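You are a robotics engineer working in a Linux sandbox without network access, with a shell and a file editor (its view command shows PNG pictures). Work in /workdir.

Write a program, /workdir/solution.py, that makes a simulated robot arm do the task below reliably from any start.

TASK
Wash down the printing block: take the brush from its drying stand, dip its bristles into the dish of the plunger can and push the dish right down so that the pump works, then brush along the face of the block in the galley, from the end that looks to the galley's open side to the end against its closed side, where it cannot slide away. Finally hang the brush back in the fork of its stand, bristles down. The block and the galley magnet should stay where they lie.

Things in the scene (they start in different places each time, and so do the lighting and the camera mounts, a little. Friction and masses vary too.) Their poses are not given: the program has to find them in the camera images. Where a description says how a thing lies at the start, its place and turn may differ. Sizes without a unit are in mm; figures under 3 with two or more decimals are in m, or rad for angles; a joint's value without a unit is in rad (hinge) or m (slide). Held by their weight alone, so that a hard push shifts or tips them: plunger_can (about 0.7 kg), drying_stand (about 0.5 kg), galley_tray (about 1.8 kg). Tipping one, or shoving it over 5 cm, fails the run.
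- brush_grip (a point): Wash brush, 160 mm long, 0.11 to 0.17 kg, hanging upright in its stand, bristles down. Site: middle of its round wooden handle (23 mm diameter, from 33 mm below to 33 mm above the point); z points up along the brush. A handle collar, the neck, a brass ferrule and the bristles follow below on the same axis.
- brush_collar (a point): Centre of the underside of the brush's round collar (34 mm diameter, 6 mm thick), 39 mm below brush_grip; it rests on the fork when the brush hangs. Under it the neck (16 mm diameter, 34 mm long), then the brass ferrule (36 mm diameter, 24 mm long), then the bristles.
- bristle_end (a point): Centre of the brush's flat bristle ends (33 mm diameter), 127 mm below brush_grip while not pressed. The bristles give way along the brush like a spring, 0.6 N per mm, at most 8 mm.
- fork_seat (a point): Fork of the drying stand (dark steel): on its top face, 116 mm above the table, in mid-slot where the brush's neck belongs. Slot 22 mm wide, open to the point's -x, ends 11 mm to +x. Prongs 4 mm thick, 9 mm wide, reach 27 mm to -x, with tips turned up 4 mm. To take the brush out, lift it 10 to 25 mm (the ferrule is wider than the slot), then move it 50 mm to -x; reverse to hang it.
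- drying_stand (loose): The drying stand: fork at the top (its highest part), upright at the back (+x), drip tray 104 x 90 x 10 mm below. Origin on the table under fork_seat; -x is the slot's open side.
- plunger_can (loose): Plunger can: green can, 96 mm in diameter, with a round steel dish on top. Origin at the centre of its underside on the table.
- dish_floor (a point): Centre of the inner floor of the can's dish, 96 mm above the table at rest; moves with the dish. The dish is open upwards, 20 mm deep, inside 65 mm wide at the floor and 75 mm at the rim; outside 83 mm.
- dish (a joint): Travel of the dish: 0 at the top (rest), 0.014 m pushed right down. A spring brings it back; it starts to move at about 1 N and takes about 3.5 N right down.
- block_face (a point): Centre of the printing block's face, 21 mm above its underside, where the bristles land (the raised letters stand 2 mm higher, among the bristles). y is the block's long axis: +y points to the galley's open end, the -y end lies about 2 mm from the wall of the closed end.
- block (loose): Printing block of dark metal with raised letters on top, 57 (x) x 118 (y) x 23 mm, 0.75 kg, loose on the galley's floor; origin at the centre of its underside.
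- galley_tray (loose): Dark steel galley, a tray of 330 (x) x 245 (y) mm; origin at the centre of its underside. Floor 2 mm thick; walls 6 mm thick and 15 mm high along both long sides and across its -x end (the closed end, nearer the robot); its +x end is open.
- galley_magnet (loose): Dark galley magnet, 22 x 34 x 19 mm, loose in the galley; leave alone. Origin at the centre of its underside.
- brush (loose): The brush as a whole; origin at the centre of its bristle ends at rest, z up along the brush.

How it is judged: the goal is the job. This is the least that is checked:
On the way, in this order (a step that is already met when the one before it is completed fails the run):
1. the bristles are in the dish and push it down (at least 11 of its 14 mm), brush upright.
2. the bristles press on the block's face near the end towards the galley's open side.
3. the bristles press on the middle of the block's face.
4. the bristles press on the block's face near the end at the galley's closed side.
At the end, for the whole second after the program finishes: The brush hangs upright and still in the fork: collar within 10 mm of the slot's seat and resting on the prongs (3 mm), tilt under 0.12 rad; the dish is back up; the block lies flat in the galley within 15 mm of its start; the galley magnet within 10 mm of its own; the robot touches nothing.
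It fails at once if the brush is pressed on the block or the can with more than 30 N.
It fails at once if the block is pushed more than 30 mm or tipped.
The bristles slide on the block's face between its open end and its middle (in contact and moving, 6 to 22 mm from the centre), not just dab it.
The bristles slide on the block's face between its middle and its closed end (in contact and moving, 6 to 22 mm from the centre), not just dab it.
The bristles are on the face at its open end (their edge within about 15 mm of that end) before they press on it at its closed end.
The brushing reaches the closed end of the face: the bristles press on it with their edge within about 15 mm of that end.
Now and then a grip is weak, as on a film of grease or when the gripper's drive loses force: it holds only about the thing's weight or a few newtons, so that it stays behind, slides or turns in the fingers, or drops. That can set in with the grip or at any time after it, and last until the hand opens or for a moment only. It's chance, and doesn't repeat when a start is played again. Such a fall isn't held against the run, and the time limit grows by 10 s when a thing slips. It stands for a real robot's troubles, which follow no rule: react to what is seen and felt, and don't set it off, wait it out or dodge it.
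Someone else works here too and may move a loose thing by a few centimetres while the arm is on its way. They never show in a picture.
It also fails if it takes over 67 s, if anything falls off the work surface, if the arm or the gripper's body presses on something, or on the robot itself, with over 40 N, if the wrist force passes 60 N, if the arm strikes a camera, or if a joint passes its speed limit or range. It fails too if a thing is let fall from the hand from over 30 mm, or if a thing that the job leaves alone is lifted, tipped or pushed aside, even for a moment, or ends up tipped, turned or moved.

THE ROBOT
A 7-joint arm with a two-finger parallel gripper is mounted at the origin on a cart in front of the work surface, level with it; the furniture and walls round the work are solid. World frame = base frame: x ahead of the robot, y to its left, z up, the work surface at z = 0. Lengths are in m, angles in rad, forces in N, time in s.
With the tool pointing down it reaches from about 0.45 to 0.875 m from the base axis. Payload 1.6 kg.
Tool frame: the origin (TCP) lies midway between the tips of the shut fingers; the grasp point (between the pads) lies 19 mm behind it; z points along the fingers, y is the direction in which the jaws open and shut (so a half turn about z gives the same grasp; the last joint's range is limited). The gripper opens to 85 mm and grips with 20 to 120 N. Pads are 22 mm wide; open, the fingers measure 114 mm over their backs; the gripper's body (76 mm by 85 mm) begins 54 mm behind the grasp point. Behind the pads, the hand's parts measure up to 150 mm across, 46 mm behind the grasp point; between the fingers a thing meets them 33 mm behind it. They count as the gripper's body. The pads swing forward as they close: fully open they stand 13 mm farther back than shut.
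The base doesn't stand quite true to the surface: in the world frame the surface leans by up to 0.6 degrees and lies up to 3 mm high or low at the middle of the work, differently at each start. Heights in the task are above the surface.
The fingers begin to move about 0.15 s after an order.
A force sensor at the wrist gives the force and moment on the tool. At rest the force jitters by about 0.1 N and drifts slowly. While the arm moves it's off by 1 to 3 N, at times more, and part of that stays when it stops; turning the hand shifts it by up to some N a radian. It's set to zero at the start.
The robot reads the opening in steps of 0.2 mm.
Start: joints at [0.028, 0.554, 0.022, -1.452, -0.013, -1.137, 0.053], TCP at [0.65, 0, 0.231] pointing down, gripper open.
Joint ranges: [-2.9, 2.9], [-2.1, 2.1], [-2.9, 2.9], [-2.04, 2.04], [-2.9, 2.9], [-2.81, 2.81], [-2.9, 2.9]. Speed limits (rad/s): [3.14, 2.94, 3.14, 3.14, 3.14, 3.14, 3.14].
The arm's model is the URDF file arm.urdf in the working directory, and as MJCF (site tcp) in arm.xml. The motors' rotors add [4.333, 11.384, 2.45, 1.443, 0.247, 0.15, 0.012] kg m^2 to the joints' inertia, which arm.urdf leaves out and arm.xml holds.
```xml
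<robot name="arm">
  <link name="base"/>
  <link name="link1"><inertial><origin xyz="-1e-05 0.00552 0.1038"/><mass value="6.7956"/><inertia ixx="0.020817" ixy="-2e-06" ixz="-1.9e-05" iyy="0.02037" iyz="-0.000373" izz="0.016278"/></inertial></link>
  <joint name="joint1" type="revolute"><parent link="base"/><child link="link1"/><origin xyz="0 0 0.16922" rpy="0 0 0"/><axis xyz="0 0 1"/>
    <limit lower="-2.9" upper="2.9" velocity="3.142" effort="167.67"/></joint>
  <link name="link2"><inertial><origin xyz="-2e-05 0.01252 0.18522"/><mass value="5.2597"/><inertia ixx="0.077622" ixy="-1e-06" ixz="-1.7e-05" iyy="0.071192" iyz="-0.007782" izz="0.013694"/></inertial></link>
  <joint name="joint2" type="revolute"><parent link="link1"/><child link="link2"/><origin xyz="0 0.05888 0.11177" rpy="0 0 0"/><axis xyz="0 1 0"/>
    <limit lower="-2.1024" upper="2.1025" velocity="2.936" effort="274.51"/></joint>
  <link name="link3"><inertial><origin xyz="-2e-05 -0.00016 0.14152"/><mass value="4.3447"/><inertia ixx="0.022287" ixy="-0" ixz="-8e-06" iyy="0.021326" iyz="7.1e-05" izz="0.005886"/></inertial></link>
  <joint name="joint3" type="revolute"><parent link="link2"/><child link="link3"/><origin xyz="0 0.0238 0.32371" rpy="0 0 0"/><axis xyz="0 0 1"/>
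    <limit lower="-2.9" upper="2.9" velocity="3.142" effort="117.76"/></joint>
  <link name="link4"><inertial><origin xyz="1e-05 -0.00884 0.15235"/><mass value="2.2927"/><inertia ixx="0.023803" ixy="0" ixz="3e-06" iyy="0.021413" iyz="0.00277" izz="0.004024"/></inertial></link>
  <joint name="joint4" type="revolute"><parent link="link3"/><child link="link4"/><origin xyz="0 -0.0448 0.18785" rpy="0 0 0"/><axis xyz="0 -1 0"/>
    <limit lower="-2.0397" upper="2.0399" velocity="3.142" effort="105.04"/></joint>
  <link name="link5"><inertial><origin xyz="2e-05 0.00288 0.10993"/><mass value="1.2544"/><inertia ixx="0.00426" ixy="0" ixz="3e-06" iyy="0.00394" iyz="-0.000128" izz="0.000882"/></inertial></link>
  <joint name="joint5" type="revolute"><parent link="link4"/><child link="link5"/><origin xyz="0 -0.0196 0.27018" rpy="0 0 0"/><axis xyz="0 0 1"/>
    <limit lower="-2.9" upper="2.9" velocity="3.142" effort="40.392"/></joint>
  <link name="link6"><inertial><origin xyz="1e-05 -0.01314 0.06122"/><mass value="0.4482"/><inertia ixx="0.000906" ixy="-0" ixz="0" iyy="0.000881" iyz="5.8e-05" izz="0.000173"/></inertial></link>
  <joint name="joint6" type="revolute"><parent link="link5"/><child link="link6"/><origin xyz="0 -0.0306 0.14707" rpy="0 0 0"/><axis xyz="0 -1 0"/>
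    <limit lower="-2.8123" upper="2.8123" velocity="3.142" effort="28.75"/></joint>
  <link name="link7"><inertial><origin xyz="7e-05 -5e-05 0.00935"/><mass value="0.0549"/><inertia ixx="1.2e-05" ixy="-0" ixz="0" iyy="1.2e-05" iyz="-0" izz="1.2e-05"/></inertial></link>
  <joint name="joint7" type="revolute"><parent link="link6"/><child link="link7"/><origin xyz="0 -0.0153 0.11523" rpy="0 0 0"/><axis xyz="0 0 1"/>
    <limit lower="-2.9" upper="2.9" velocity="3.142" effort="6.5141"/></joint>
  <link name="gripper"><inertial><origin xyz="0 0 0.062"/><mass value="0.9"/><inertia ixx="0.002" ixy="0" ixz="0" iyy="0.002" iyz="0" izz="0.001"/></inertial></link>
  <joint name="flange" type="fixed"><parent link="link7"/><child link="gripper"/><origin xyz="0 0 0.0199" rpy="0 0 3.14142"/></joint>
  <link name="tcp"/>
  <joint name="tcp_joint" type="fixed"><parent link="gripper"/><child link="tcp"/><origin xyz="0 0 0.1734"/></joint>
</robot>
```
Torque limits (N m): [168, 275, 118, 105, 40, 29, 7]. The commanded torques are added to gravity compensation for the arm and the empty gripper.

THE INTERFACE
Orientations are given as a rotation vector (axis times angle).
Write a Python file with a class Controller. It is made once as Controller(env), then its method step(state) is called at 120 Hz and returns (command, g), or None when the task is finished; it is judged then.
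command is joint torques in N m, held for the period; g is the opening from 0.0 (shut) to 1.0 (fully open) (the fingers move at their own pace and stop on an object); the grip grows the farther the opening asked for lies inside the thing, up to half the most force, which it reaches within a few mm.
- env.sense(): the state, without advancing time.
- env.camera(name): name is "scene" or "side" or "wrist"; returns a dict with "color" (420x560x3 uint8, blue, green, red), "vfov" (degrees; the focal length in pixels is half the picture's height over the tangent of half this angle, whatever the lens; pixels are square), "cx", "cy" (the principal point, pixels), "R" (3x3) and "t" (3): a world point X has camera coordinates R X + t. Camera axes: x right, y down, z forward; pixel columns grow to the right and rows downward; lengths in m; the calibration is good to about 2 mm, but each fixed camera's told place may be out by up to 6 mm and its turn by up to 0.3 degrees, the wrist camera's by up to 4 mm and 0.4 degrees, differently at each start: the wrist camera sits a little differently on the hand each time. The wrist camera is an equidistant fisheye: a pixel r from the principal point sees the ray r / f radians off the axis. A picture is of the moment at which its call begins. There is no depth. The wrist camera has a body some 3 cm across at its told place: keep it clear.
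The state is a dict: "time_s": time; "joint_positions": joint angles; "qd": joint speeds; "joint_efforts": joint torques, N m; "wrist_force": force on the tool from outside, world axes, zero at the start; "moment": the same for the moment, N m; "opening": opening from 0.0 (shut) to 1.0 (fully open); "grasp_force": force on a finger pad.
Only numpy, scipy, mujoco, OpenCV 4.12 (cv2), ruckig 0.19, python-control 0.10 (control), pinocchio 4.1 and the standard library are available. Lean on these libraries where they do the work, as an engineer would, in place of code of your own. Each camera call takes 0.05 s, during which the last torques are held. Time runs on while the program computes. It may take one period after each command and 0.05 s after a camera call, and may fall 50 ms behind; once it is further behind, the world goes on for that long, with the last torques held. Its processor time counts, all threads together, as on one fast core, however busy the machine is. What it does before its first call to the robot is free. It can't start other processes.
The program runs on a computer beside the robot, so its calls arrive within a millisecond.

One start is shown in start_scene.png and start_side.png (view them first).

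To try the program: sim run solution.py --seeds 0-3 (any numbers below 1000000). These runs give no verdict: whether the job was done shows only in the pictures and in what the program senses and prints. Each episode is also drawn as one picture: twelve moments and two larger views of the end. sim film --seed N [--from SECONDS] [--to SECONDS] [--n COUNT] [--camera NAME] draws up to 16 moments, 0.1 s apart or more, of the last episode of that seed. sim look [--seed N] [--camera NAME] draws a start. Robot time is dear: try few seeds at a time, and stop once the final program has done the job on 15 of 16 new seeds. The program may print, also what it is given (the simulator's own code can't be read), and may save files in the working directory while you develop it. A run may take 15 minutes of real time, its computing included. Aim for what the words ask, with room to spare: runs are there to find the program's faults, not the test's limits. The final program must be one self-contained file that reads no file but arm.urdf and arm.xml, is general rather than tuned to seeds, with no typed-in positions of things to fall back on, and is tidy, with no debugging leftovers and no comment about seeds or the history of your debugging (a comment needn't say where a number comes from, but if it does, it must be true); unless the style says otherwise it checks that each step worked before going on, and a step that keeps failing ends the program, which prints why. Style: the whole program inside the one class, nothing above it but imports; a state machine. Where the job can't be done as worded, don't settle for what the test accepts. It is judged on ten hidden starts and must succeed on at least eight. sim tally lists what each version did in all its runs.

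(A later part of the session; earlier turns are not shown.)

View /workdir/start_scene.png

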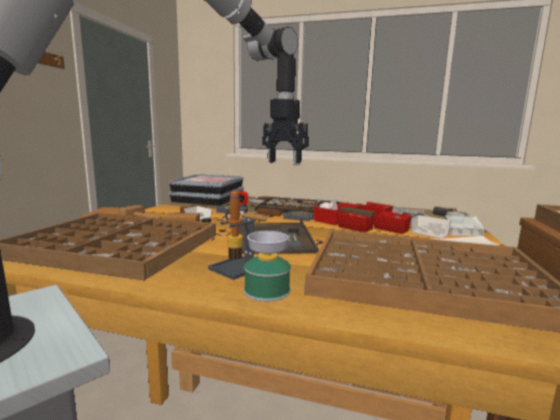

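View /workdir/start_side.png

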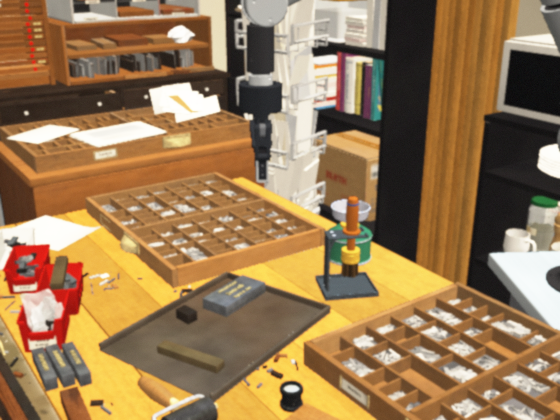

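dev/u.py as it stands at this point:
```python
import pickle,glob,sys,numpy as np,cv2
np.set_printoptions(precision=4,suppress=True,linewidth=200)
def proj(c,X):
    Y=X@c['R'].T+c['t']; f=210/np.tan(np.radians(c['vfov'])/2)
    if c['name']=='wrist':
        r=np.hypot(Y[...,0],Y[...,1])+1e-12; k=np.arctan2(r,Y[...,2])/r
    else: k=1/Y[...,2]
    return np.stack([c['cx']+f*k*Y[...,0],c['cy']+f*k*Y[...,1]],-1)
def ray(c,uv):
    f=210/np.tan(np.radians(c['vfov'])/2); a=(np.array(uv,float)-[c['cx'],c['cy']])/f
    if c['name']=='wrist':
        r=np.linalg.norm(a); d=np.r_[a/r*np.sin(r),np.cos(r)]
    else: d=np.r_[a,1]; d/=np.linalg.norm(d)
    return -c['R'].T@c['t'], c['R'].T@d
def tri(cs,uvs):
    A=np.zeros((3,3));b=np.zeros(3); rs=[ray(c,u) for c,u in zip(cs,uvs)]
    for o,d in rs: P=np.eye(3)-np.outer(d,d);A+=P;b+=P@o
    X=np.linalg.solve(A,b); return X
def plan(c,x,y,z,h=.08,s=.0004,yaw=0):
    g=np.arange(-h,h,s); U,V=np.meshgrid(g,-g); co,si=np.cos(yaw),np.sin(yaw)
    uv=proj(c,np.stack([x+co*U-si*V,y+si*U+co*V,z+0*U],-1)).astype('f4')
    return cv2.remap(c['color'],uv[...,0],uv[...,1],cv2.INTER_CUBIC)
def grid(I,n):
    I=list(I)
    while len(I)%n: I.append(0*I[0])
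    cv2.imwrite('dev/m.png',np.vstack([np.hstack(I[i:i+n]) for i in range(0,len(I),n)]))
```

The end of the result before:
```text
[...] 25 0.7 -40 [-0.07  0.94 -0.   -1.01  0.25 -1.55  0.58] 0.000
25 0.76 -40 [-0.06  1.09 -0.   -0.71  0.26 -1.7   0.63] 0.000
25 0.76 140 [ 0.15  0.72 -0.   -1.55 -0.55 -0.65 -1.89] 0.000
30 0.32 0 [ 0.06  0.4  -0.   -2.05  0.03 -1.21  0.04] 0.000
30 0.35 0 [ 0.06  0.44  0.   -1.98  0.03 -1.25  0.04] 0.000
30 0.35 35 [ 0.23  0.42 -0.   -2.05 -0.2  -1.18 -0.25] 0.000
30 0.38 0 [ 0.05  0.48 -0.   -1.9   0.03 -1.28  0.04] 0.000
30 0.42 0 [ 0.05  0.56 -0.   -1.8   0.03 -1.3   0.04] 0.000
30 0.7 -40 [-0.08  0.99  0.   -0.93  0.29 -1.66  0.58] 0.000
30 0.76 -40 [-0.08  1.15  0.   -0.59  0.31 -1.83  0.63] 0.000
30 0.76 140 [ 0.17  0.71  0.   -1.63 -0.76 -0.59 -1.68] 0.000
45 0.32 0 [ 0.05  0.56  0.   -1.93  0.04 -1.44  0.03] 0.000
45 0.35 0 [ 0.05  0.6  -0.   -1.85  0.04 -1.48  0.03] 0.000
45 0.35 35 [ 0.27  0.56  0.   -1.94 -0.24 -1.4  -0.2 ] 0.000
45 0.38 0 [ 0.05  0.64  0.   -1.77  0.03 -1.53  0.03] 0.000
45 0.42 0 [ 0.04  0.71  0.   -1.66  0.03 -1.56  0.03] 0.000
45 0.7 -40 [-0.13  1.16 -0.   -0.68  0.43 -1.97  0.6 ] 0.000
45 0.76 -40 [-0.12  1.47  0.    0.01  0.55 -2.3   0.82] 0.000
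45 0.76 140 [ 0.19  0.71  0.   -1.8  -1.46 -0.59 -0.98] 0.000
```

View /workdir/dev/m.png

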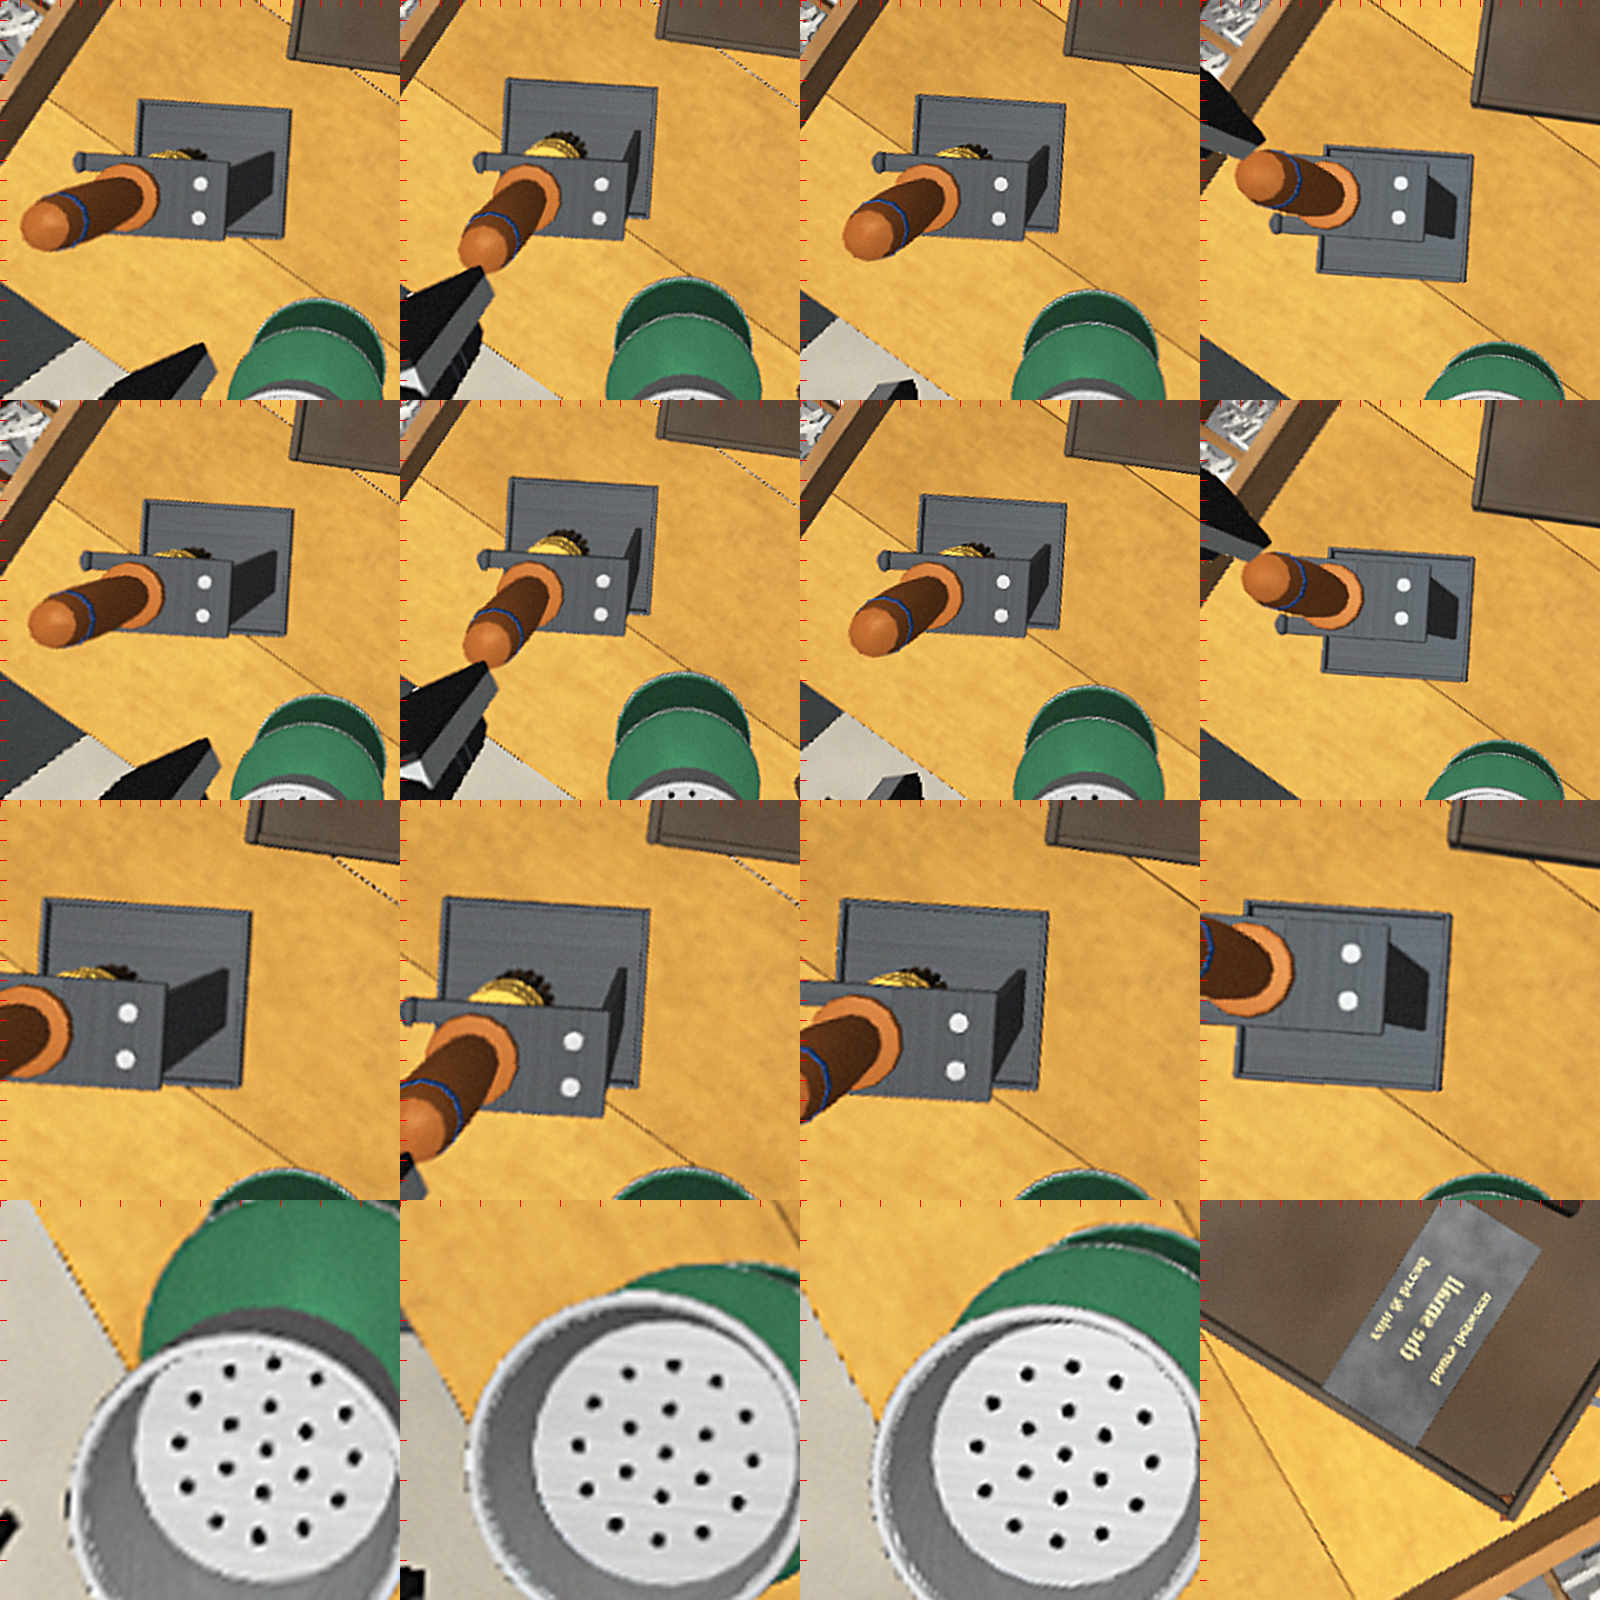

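```bash
cd /workdir; mkdir -p dev/w; for s in $(seq 0 23); do f=$(sim look --seed $s --camera wrist | awk '{print $2}'); cp $f dev/w/$s.png; done; cd dev; python -c "
import cv2,numpy as np
I=[cv2.imread(f'w/{i}.png')[:380,20:420] for i in range(20)]
cv2.imwrite('m.png',np.vstack([np.hstack(I[i:i+5]) for i in range(0,20,5)]))"
```

View /workdir/dev/m.png

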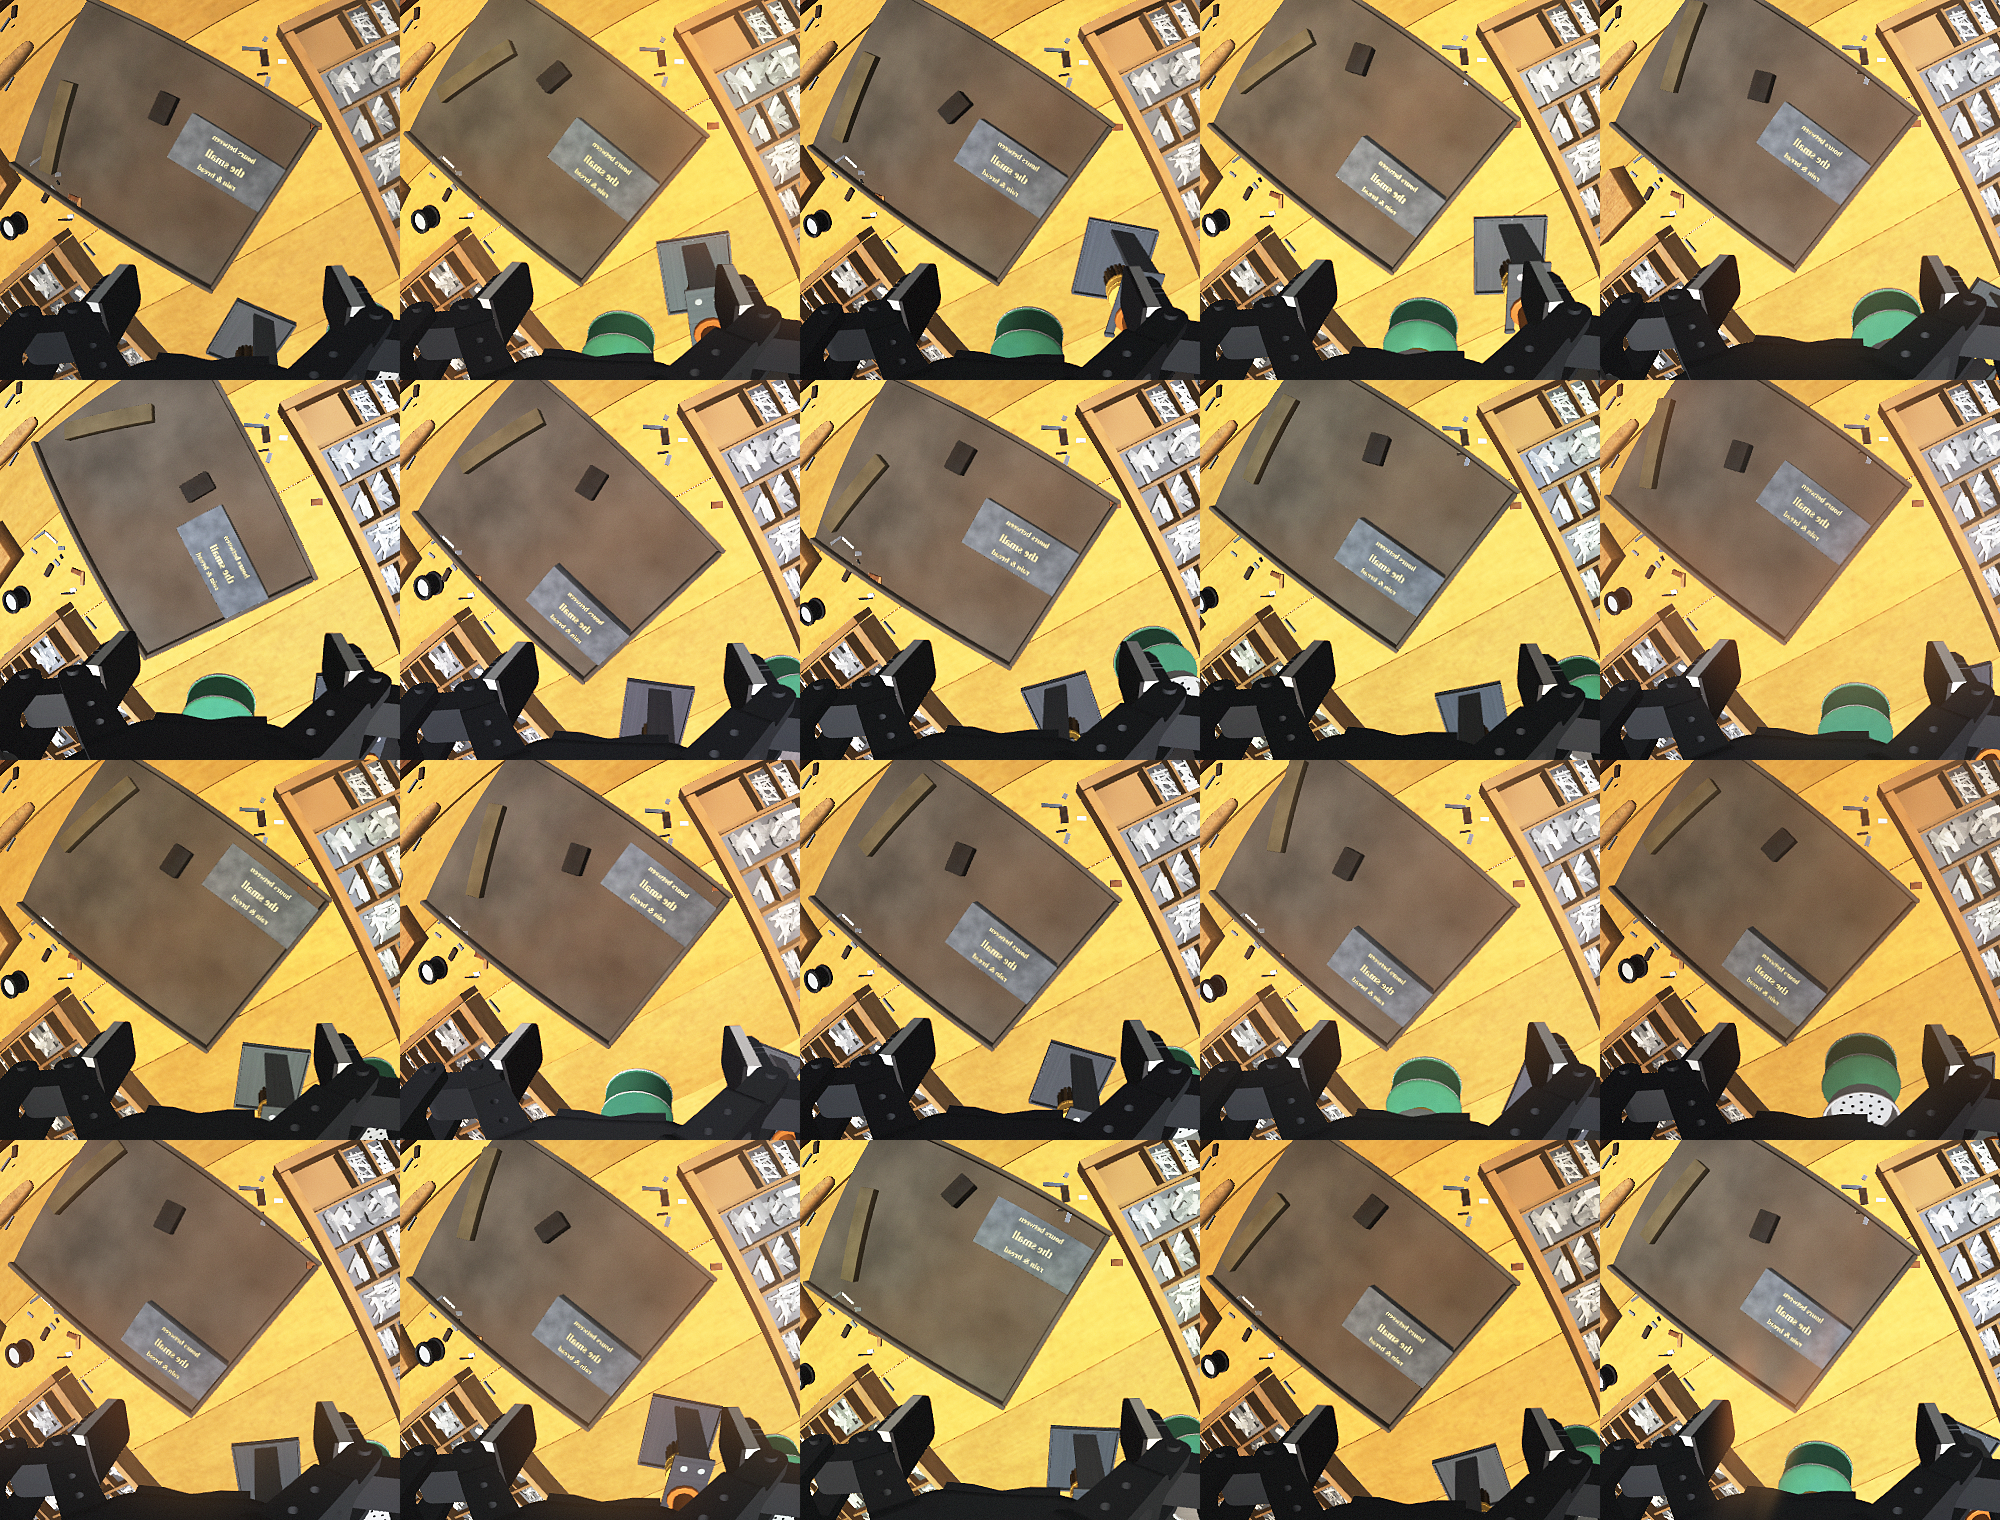

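```bash
cd /workdir && cat > solution.py <<'E'
import cv2
import mujoco
import numpy as np
import ruckig
from scipy.optimize import least_squares
from scipy.spatial.transform import Rotation


class Controller:
    DT = 1 / 120
    UP = np.array([0.0, 0.0, 1.0])
    DOWN = np.diag([1.0, -1.0, -1.0])
    FRICTION = np.array([3.0, 3.4, 1.4, 1.4, 0.6, 0.32, 0.24])
    BANDWIDTH = 30.0
    PAD_BACK = 0.019
    LEAN = np.radians(30)

    FORK_Z = 0.116
    RIVET_BACK = 0.0375
    RIVET_GAP = 0.0172
    RIVET_RISE = 0.001
    COLLAR = 0.088
    GRIP = 0.127
    GRIP_RAISE = 0.007
    DISH_Z = 0.096
    FACE_Z = 0.023
    TRAVEL_Z = 0.145

    class Setback(Exception):
        """A step did not work; carries the reason and the state to go on with."""

    def __init__(self, env):
        cv2.setNumThreads(1)
        self.env = env
        self.model = mujoco.MjModel.from_xml_path("arm.xml")
        self.model.opt.gravity[:] = 0
        self.data = mujoco.MjData(self.model)
        self.otg = ruckig.Ruckig(5, self.DT)
        self.plan = ruckig.InputParameter(5)
        self.planned = ruckig.OutputParameter(5)
        self.plan.max_acceleration = [1.0] * 3 + [4.0] * 2
        self.plan.max_jerk = [8.0] * 3 + [30.0] * 2
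        self.plan.max_velocity = [0.3] * 3 + [1.5] * 2
        self.plan.synchronization = ruckig.Synchronization.Phase

        self.state = env.sense()
        self.q_ref = np.array(self.state["joint_positions"])
        self.q_home = self.q_ref.copy()
        self.qd_ref = np.zeros(7)
        self.integral = np.zeros(7)
        point, turn, _ = self.kinematics(self.q_ref)
        azimuth, lean, _ = Rotation.from_matrix(turn @ self.DOWN).as_euler("ZYX")
        self.pose = np.r_[point, azimuth, lean]
        self.plan.current_position = self.plan.target_position = self.pose
        self.arrived = True
        self.opening = 1.0
        self.forces = np.zeros((8, 3))

        self.camera_fix = np.zeros(6)
        self.table_z = 0.0
        self.seat = self.slot = self.dish = self.block = self.block_axis = None
        self.hold = None
        self.dipped = self.brushed = False
        self.machine = self.run()

    # ---------------------------------------------------------------- state machine

    def step(self, state):
        self.state = state
        self.forces = np.vstack([self.forces[1:], state["wrist_force"]])
        try:
            next(self.machine)
        except StopIteration:
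            return None
        return self.servo(), self.opening

    def run(self):
        name, setbacks = "survey", {}
        while name != "done":
            self.report(name)
            try:
                name = yield from getattr(self, name)()
            except self.Setback as setback:
                reason, following = setback.args
                self.report(f"{name}: {reason}")
                setbacks[name] = setbacks.get(name, 0) + 1
                yield from self.halt()
                if setbacks[name] > 3:
                    self.report(f"giving up, '{name}' keeps failing: {reason}")
                    return
                name = following
        self.report("done")

    def report(self, text):
        print(f"{self.state['time_s']:5.1f} s  {text}")

    def survey(self):
        yield from self.wait(0.05)
        self.find_block((yield from self.picture()), self.pose[:2], 0.3)
        for bearing in (0.0, -0.3, 0.3):
            yield from self.move(0.47 * self.heading(bearing) + 0.29 * self.UP, bearing, 0.15)
            view = yield from self.picture()
            self.find_dish(view, self.pose[:2], 0.28)
            self.find_fork(view, self.pose[:2], 0.28)
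            if self.seat is not None and self.dish is not None:
                break
        if self.seat is None or self.dish is None or self.block is None:
            raise self.Setback("stand, can or block not seen", "survey")
        return "calibrate"

    def calibrate(self):
        sights = []
        for swing, height in ((-0.9, 0.15), (0.9, 0.15), (0.0, 0.125)):
            azimuth = self.bearing(self.seat) + swing
            above = self.seat + height * self.UP + 0.015 * self.heading(self.bearing(self.seat))
            yield from self.move(above, azimuth, self.LEAN if swing == 0 else 0.3)
            view = yield from self.picture()
            rivets = self.find_fork(view, self.seat, 0.12)
            if rivets is None:
                raise self.Setback("the fork is not where it was", "survey")
            sights.append((view, self.project(view, rivets)))
        if not self.fit_camera(sights):
            raise self.Setback("the views of the fork disagree", "calibrate")
        return "grasp"

    def grasp(self):
        self.opening = 1.0
        for height in (0.125, 0.046):
            yield from self.settle_over(self.look_at_fork, lambda: (self.seat + height * self.UP, self.stand_azimuth(), self.LEAN))
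        self.opening = 0.0
        yield from self.wait(1.2)
        self.hold = self.GRIP + self.GRIP_RAISE
        yield from self.picture()
        self.report(f"opening {self.state['opening']} {self.state['grasp_force']}")
        return "unhook"

    def unhook(self):
        yield from self.move(self.pose[:3] + 0.017 * self.UP, speed=0.06)
        yield from self.picture()
        yield from self.move(self.pose[:3] - 0.055 * self.heading(self.slot), speed=0.1)
        yield from self.picture()
        yield from self.rise()
        return "dip"

    def dip(self):
        yield from self.settle_over(self.look_at_dish, lambda: self.carrying(self.dish + 0.045 * self.UP, self.bearing(self.dish)))
        yield from self.move(*self.carrying(self.dish + 0.008 * self.UP), speed=0.1)
        yield from self.press(0.04, 6.0, 0.02)
        yield from self.wait(0.3)
        yield from self.picture()
        yield from self.rise()
        self.dipped = True
        return "brush"

    def brush(self):
        azimuth = self.block_axis - np.pi / 2
        start = lambda: self.block + 0.041 * self.heading(self.block_axis)
        yield from self.move(*self.carrying(np.r_[start()[:2], self.TRAVEL_Z], azimuth))
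        yield from self.settle_over(self.look_at_block, lambda: self.carrying(start() + 0.04 * self.UP, self.block_axis - np.pi / 2))
        yield from self.move(*self.carrying(start() + 0.009 * self.UP), speed=0.1)
        yield from self.press(0.025, 2.6, 0.012)
        yield from self.picture()
        yield from self.move(self.pose[:3] - 0.082 * self.heading(self.block_axis), speed=0.04)
        yield from self.picture()
        yield from self.rise()
        self.brushed = True
        return "hang"

    def hang(self):
        spot = lambda back, lift: self.seat - back * self.heading(self.slot) + (lift - self.COLLAR) * self.UP
        yield from self.settle_over(self.look_at_fork, lambda: self.carrying(spot(0.055, 0.115), self.stand_azimuth()))
        yield from self.settle_over(self.look_at_fork, lambda: self.carrying(spot(0.055, 0.017), self.stand_azimuth()))
        yield from self.move(*self.carrying(spot(0, 0.017)), speed=0.06)
        yield from self.press(0.03, 2.0, 0.02)
        yield from self.picture()
        self.opening = 1.0
        yield from self.wait(1.0)
        yield from self.move(self.pose[:3] + 0.08 * self.UP)
        yield from self.picture()
        return "done"

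    # ---------------------------------------------------------------- motion

    def wait(self, seconds):
        until = self.state["time_s"] + seconds
        while self.state["time_s"] < until:
            yield

    def aim(self, point, azimuth=None, lean=None, speed=0.3):
        self.plan.target_position = np.r_[point, self.pose[3] if azimuth is None else azimuth,
                                          self.pose[4] if lean is None else lean]
        self.plan.max_velocity = [speed] * 3 + [1.5] * 2
        self.arrived = False

    def move(self, point, azimuth=None, lean=None, speed=0.3):
        self.aim(point, azimuth, lean, speed)
        while not self.arrived:
            yield

    def halt(self):
        yield from self.move(self.pose[:3])

    def rise(self):
        yield from self.move(np.r_[self.pose[:2], self.TRAVEL_Z + self.hold])

    def press(self, depth, force, speed):
        yield from self.wait(0.2)
        rest = self.forces.mean(0)
        self.aim(self.pose[:3] - depth * self.UP, speed=speed)
        while not self.arrived:
            if self.forces[-4:, 2].mean() - rest[2] > force:
                yield from self.halt()
                return True
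            yield
        return False

    def settle_over(self, look, goal):
        for _ in range(4):
            yield from self.move(*goal())
            yield from look()
            if np.linalg.norm(goal()[0] - self.pose[:3]) < 0.004:
                yield from self.move(*goal())
                return

    def carrying(self, tip, azimuth=None):
        return tip + self.hold * self.UP, azimuth, self.LEAN

    def stand_azimuth(self):
        radial = self.bearing(self.seat)
        return radial + np.clip(self.wrap(self.slot - radial), -0.35, 0.35)

    def kinematics(self, q):
        """Grasp point, tool orientation and their Jacobian."""
        self.data.qpos[:] = q
        mujoco.mj_kinematics(self.model, self.data)
        mujoco.mj_comPos(self.model, self.data)
        turn = self.data.site_xmat[0].reshape(3, 3).copy()
        point = self.data.site_xpos[0] - self.PAD_BACK * turn[:, 2]
        jacobian = np.zeros((6, 7))
        mujoco.mj_jac(self.model, self.data, jacobian[:3], jacobian[3:], point, self.model.site_bodyid[0])
        return point, turn, jacobian

    def solve_arm(self, pose, q, rounds):
        goal = Rotation.from_euler("ZY", pose[3:]).as_matrix() @ self.DOWN
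        for _ in range(rounds):
            point, turn, jacobian = self.kinematics(q)
            error = np.r_[pose[:3] - point, Rotation.from_matrix(goal @ turn.T).as_rotvec(), self.q_home[2] - q[2]]
            rows = np.vstack([jacobian, np.eye(7)[2]])
            change = np.linalg.solve(rows.T @ rows + 1e-5 * np.eye(7), rows.T @ error)
            q = q + change * min(1.0, 0.3 / (np.abs(change).max() + 1e-12))
        return q

    def servo(self):
        self.arrived = self.otg.update(self.plan, self.planned) == ruckig.Result.Finished
        self.planned.pass_to_input(self.plan)
        self.pose = np.array(self.planned.new_position)
        q_next = self.solve_arm(self.pose, self.q_ref + self.qd_ref * self.DT, 2)
        qd_next = (q_next - self.q_ref) / self.DT
        error = self.q_ref - self.state["joint_positions"]
        rate_error = (qd_next + self.qd_ref) / 2 - self.state["qd"]
        self.integral = np.clip(self.integral + error * self.DT, -0.004, 0.004)
        w = self.BANDWIDTH
        self.data.qpos[:] = self.state["joint_positions"]
        self.data.qvel[:] = qd_next
        self.data.qacc[:] = (qd_next - self.qd_ref) / self.DT + w * w * (error + 5 * self.integral) + 1.6 * w * rate_error
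        mujoco.mj_inverse(self.model, self.data)
        self.q_ref, self.qd_ref = q_next, qd_next
        return self.data.qfrc_inverse + self.FRICTION * np.tanh(qd_next / 0.01)

    # ---------------------------------------------------------------- cameras

    def picture(self, name="wrist"):
        yield from self.wait(0.1)
        view = dict(self.env.camera(name), fisheye=name == "wrist")
        view["f"] = view["color"].shape[0] / 2 / np.tan(np.radians(view["vfov"]) / 2)
        return self.shifted(view, self.camera_fix) if name == "wrist" else view

    @staticmethod
    def shifted(view, fix):
        turn = Rotation.from_rotvec(fix[3:]).as_matrix()
        return dict(view, R=turn @ view["R"], t=turn @ view["t"] + fix[:3])

    @staticmethod
    def project(view, points):
        local = points @ view["R"].T + view["t"]
        if view["fisheye"]:
            off_axis = np.hypot(local[..., 0], local[..., 1]) + 1e-9
            scale = np.arctan2(off_axis, local[..., 2]) / off_axis
        else:
            scale = 1 / local[..., 2]
        return view["f"] * scale[..., None] * local[..., :2] + (view["cx"], view["cy"])

    def overhead(self, view, centre, half, pitch, angle=0.0):
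        """The level plane through centre, seen from above; also a map from its pixels to the world."""
        count = int(half / pitch)
        axes = pitch * np.array([self.heading(angle), self.heading(angle + np.pi / 2)])

        def to_world(pixels):
            return centre + (np.asarray(pixels, float) - count) @ axes

        steps = np.arange(2 * count + 1)
        source = self.project(view, to_world(np.dstack(np.meshgrid(steps, steps)))).astype(np.float32)
        return cv2.remap(view["color"], source, None, cv2.INTER_LINEAR), to_world

    @staticmethod
    def disc(size):
        return cv2.getStructuringElement(cv2.MORPH_ELLIPSE, (size, size))

    def find_fork(self, view, near, half):
        level = self.table_z + self.FORK_Z + self.RIVET_RISE
        image, to_world = self.overhead(view, np.r_[near[:2], level], half, 0.001)
        white = image.min(2)
        ground = cv2.morphologyEx(image, cv2.MORPH_OPEN, np.ones((11, 11), np.uint8)).astype(float)
        spots = np.clip(white - ground.min(2) - 35, 0, None)
        count, labels, stats, centres = cv2.connectedComponentsWithStats((spots > 10).astype(np.uint8))
        rivets = []
        for label in range(1, count):
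            x, y, w, h, area = stats[label]
            around = ground[int(centres[label, 1]), int(centres[label, 0])]
            if 20 < area < 75 and abs(w - h) <= 3 and area > 0.6 * w * h and np.ptp(around) < 0.3 * around.max():
                box = np.s_[max(y - 1, 0):y + h + 1, max(x - 1, 0):x + w + 1]
                m = cv2.moments(spots[box])
                rivets.append((box[1].start + m["m10"] / m["m00"], box[0].start + m["m01"] / m["m00"]))
        best, best_score = None, 0
        for left in rivets:
            for right in rivets:
                pair = to_world([left, right])
                across = pair[0] - pair[1]
                if abs(np.linalg.norm(across) - self.RIVET_GAP) > 0.002:
                    continue
                slot = self.bearing(across) - np.pi / 2
                patch = self.overhead(view, pair.mean(0), 0.04, 0.002, slot)[0].astype(float)
                plate = np.vstack([patch[13:28, 13:17].reshape(-1, 3), patch[13:28, 24:26].reshape(-1, 3)])
                if plate.std(0).max() > 0.25 * plate.mean():
                    continue
                if self.slot is None:
                    collar = patch[17:24, 6:10]
                    score = np.mean(collar[..., 2] > 1.4 * collar[..., 1]) - 0.3
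                else:
                    score = np.cos(slot - self.slot)
                if score > best_score:
                    best, best_score = (pair, self.wrap(slot)), score
        if best is None:
            return None
        pair, self.slot = best
        self.seat = pair.mean(0) - self.RIVET_BACK * self.heading(self.slot) - self.RIVET_RISE * self.UP
        return pair

    def fit_camera(self, sights):
        level = self.FORK_Z + self.RIVET_RISE

        def residuals(x):
            across = self.RIVET_GAP / 2 * self.heading(x[9] + np.pi / 2)
            pair = np.array([x[6:9] + across, x[6:9] - across])
            misses = [self.project(self.shifted(view, x[:6]), pair) - pixels for view, pixels in sights]
            return np.r_[np.ravel(misses) / 0.3, x[:3] / 0.002, x[3:6] / 0.0035, (x[8] - level) / 0.0025]

        middle = self.seat + self.RIVET_BACK * self.heading(self.slot)
        fit = least_squares(residuals, np.r_[np.zeros(6), middle, self.slot], method="lm", x_scale=0.01)
        self.report(f"cal {fit.x.round(4)} {fit.fun.round(1)}")
        if np.abs(fit.fun[:-7]).max() > 4:
            return False
        self.camera_fix, self.table_z, self.slot = fit.x[:6], fit.x[8] - level, fit.x[9]
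        self.seat = fit.x[6:9] - self.RIVET_BACK * self.heading(self.slot) - self.RIVET_RISE * self.UP
        return True

    def find_dish(self, view, near, half):
        image, to_world = self.overhead(view, np.r_[near[:2], self.table_z + self.DISH_Z], half, 0.001)
        ground = cv2.morphologyEx(image, cv2.MORPH_CLOSE, np.ones((7, 7), np.uint8)).astype(float)
        steel = (ground[..., 0] > 0.75 * ground[..., 2]) & (ground[..., 0] > 110)
        dark = steel & (image[..., 1] < 0.6 * ground[..., 1])
        _, _, stats, centres = cv2.connectedComponentsWithStats(dark.astype(np.uint8))
        holes = centres[(stats[:, 4] >= 3) & (stats[:, 2:4].max(1) <= 6)] @ (1, 1j)
        pattern = np.r_[0, 11 * np.exp(1j * np.pi / 3 * np.arange(6)), 22 * np.exp(1j * np.pi / 6 * np.arange(12))]
        best, best_count = None, 7
        gaps = holes[None] - holes[:, None]
        neighbours = np.abs(np.abs(gaps) - 11.2) < 1.2
        for i, j in zip(*np.nonzero(neighbours & (neighbours.sum(1) >= 2))):
            for ring in (0, 1):
                unit = gaps[i, j] / abs(gaps[i, j])
                spots = holes[i] + unit * (pattern + 11 * ring)
                misses = holes[None] - spots[:, None]
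                misses = misses[np.abs(misses) < 1.6]
                if len(misses) > best_count:
                    best, best_count = spots[0] + misses.mean(), len(misses)
        if best is None:
            return False
        self.dish = to_world([best.real, best.imag])
        return True

    def find_block(self, view, near, half):
        level = self.table_z + self.FACE_Z
        image, to_world = self.overhead(view, np.r_[near[:2], level], half, 0.0015)
        ground = cv2.morphologyEx(image, cv2.MORPH_OPEN, np.ones((7, 7), np.uint8)).astype(float)
        raised = image - ground
        letters = (raised[..., 2] > 45) & (raised[..., 0] < 0.65 * raised[..., 2]) & (ground[..., 0] > 0.8 * ground[..., 2]) & (ground[..., 0] > 55)
        density = cv2.blur(letters.astype(np.float32), (35, 35))
        _, peak, _, where = cv2.minMaxLoc(density)
        if peak < 0.04:
            return False
        spots = np.argwhere(letters)[:, ::-1]
        spots = spots[np.linalg.norm(spots - where, axis=1) < 32]
        centre = to_world(spots.mean(0))
        image, to_world = self.overhead(view, centre, 0.1, 0.001)
        blue = cv2.morphologyEx(image[..., 0], cv2.MORPH_OPEN, np.ones((7, 7), np.uint8)).astype(np.float32)

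        def outline(angle):
            turned = cv2.warpAffine(blue, cv2.getRotationMatrix2D((100, 100), np.degrees(angle), 1), blue.shape)
            scores, shifts = 0, []
            for plane, length, width in ((turned, 118, 57), (turned.T, 57, 118)):
                band = plane[100 - width * 2 // 5:100 + width * 2 // 5]
                edge = np.tanh((band[:, 3:] - band[:, :-3]) / 40).mean(0)
                first = int(round(98.5 - length / 2)) + np.arange(-16, 17)
                score = edge[first] - edge[first + length]
                scores += score.max()
                shifts.append(first[score.argmax()] + 1.5 + length / 2 - 100)
            return scores, angle, shifts

        _, angle, _ = max(map(outline, np.radians(np.arange(0, 180, 4))))
        score, angle, shifts = max(map(outline, angle + np.radians(np.arange(-3, 3.1, 0.5))))
        self.score = score
        if score < 1.2:
            return False
        self.block = centre + 0.001 * (shifts[0] * self.heading(angle) + shifts[1] * self.heading(angle + np.pi / 2))
        if self.block_axis is None:
            beyond = self.overhead(view, self.block, 0.1, 0.002, angle)[0][42:59, :, 2]
            flip = beyond[:, -13:-4].mean() > beyond[:, 4:13].mean()
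        else:
            flip = np.cos(angle - self.block_axis) < 0
        self.block_axis = self.wrap(angle + np.pi * flip)
        return True

    def look_at_fork(self):
        if self.find_fork((yield from self.picture()), self.seat, 0.14) is None:
            self.report("fork not seen")
        self.report(f"fork {self.seat.round(4)} {self.slot:.3f}")

    def look_at_dish(self):
        if not self.find_dish((yield from self.picture()), self.dish, 0.12):
            self.report("dish not seen")
        self.report(f"dish {self.dish.round(4)}")

    def look_at_block(self):
        if not self.find_block((yield from self.picture()), self.block, 0.14):
            self.report("block not seen")
        self.report(f"block {self.block.round(4)} {self.block_axis:.3f} {self.score:.2f}")

    @staticmethod
    def heading(angle):
        return np.array([np.cos(angle), np.sin(angle), 0.0])

    @staticmethod
    def bearing(vector):
        return np.arctan2(vector[1], vector[0])

    @staticmethod
    def wrap(angle):
        return (angle + np.pi) % (2 * np.pi) - np.pi
E
cat > dev/off.py <<'E'
import sys; sys.path.insert(0,'/workdir')
from u import *
import time
from solution import Controller
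class Env:
    def sense(s): return dict(time_s=0,joint_positions=np.array([0.028, 0.554, 0.022, -1.452, -0.013, -1.137, 0.053]))
def mk(): return Controller(Env())
def V(c): return dict(c,fisheye=c['name']=='wrist',f=210/np.tan(np.radians(c['vfov'])/2))
E
cat > dev/t1.py <<'E'
from off import *
P,L=pickle.load(open(sorted(glob.glob('dev/d/a_*'))[0],'rb'))
for c in P[2:]:
    C=mk(); v=V(c); t=time.time(); C.find_fork(v,c['tcp'][0],.28); t1=time.time(); C.find_dish(v,c['tcp'][0],.28); t2=time.time(); C.find_block(v,c['tcp'][0],.3)
    print(C.seat,C.slot,C.dish,C.block,C.block_axis,np.diff([t,t1,t2,time.time()]))
I=[]
for s in range(24):
    C=mk(); v=V(P[2]); v['color']=cv2.imread(f'dev/w/{s}.png'); ok=C.find_block(v,C.pose,.3); print(s,C.block,C.block_axis,C.score)
    if ok:
        im=C.overhead(v,C.block,.1,.001,C.block_axis)[0]; cv2.rectangle(im,(41,72),(159,128),(0,0,255)); I.append(im)
grid(I,6)
E
python dev/t1.py
```

View /workdir/dev/m.png

```text
None None None [0.6717 0.0217 0.023 ] 1.0122909661567112 [0.0613 0.0317 0.0255]
None None None [0.6716 0.0213 0.023 ] 1.0035643198967392 [0.0512 0.0257 0.0263]
[ 0.4201 -0.0006  0.116 ] -0.4791931449303597 [ 0.4373 -0.1597  0.096 ] [0.6735 0.0215 0.023 ] 1.0035643198967392 [0.0493 0.0252 0.0271]
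[ 0.421  -0.0009  0.116 ] -0.48631921719269755 [ 0.4379 -0.1598  0.096 ] [0.6727 0.0204 0.023 ] 1.0122909661567112 [0.0474 0.0265 0.031 ]
[0.42   0.0008 0.116 ] -0.47242136961166903 [ 0.4372 -0.159   0.096 ] [0.6738 0.0224 0.023 ] 0.9948376736367681 [0.0465 0.0231 0.0246]
[ 0.4232 -0.0039  0.116 ] -0.480487029143835 [ 0.4398 -0.1639  0.096 ] [0.6755 0.0184 0.023 ] 1.0035643198967392 [0.0481 0.0265 0.0262]
[0.423  0.0036 0.116 ] -0.48231260486721483 [ 0.4399 -0.1562  0.096 ] [0.6776 0.026  0.023 ] 1.0035643198967392 [0.0451 0.0243 0.0274]
[ 0.4186 -0.004   0.116 ] -0.48354786679027084 None [0.6734 0.0181 0.023 ] 1.0035643198967392 [0.0456 0.0227 0.0261]
None None None [0.6731 0.0187 0.023 ] 1.0035643198967392 [0.0463 0.0225 0.0259]
0 [0.6717 0.0217 0.023 ] 1.0122909661567112 3.3645859
1 [0.6643 0.0467 0.023 ] 0.8726646259971647 3.494884
2 [0.6648 0.0386 0.023 ] 0.959931088596881 3.5489702
3 [0.6443 0.0628 0.023 ] 0.8901179185171078 3.6079068
4 [0.682  0.0357 0.023 ] 0.9162978572970228 3.5482185
5 [0.649  0.0251 0.023 ] 0.4625122517784974 3.3620033
6 [0.5851 0.0813 0.023 ] 0.7853981633974483 3.2434647
7 [0.6669 0.0277 0.023 ] 1.0035643198967392 3.662047
8 [0.6442 0.0638 0.023 ] 0.9337511498169668 3.6946244
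9 [0.7049 0.0353 0.023 ] 0.8988445647770797 3.3080444
10 [ 0.7008 -0.0168  0.023 ] 0.9162978572970228 3.1247864
11 [ 0.7018 -0.0146  0.023 ] 0.9162978572970228 3.0273232
12 [0.6371 0.0504 0.023 ] 0.8901179185171078 3.5895324
13 [0.6079 0.0771 0.023 ] 0.84648468721725 3.386693
14 [0.6083 0.0845 0.023 ] 0.8552113334772216 3.2199392
15 [0.6159 0.084  0.023 ] 0.8813912722571366 3.382125
16 [0.6214 0.0691 0.023 ] 0.8813912722571366 3.5079052
17 [0.7352 0.0123 0.023 ] 1.0297442586766543 3.4615736
18 [0.6323 0.0555 0.023 ] 0.8813912722571366 3.380309
19 [0.654  0.0564 0.023 ] 0.9162978572970228 3.621065
20 [0.6684 0.0377 0.023 ] 1.0035643198967392 3.2545686
21 [0.5962 0.0929 0.023 ] 0.8813912722571366 3.4729488
22 [0.6374 0.0458 0.023 ] 0.8639379797371936 3.5783587
23 [0.6101 0.091  0.023 ] 0.84648468721725 3.24712
```

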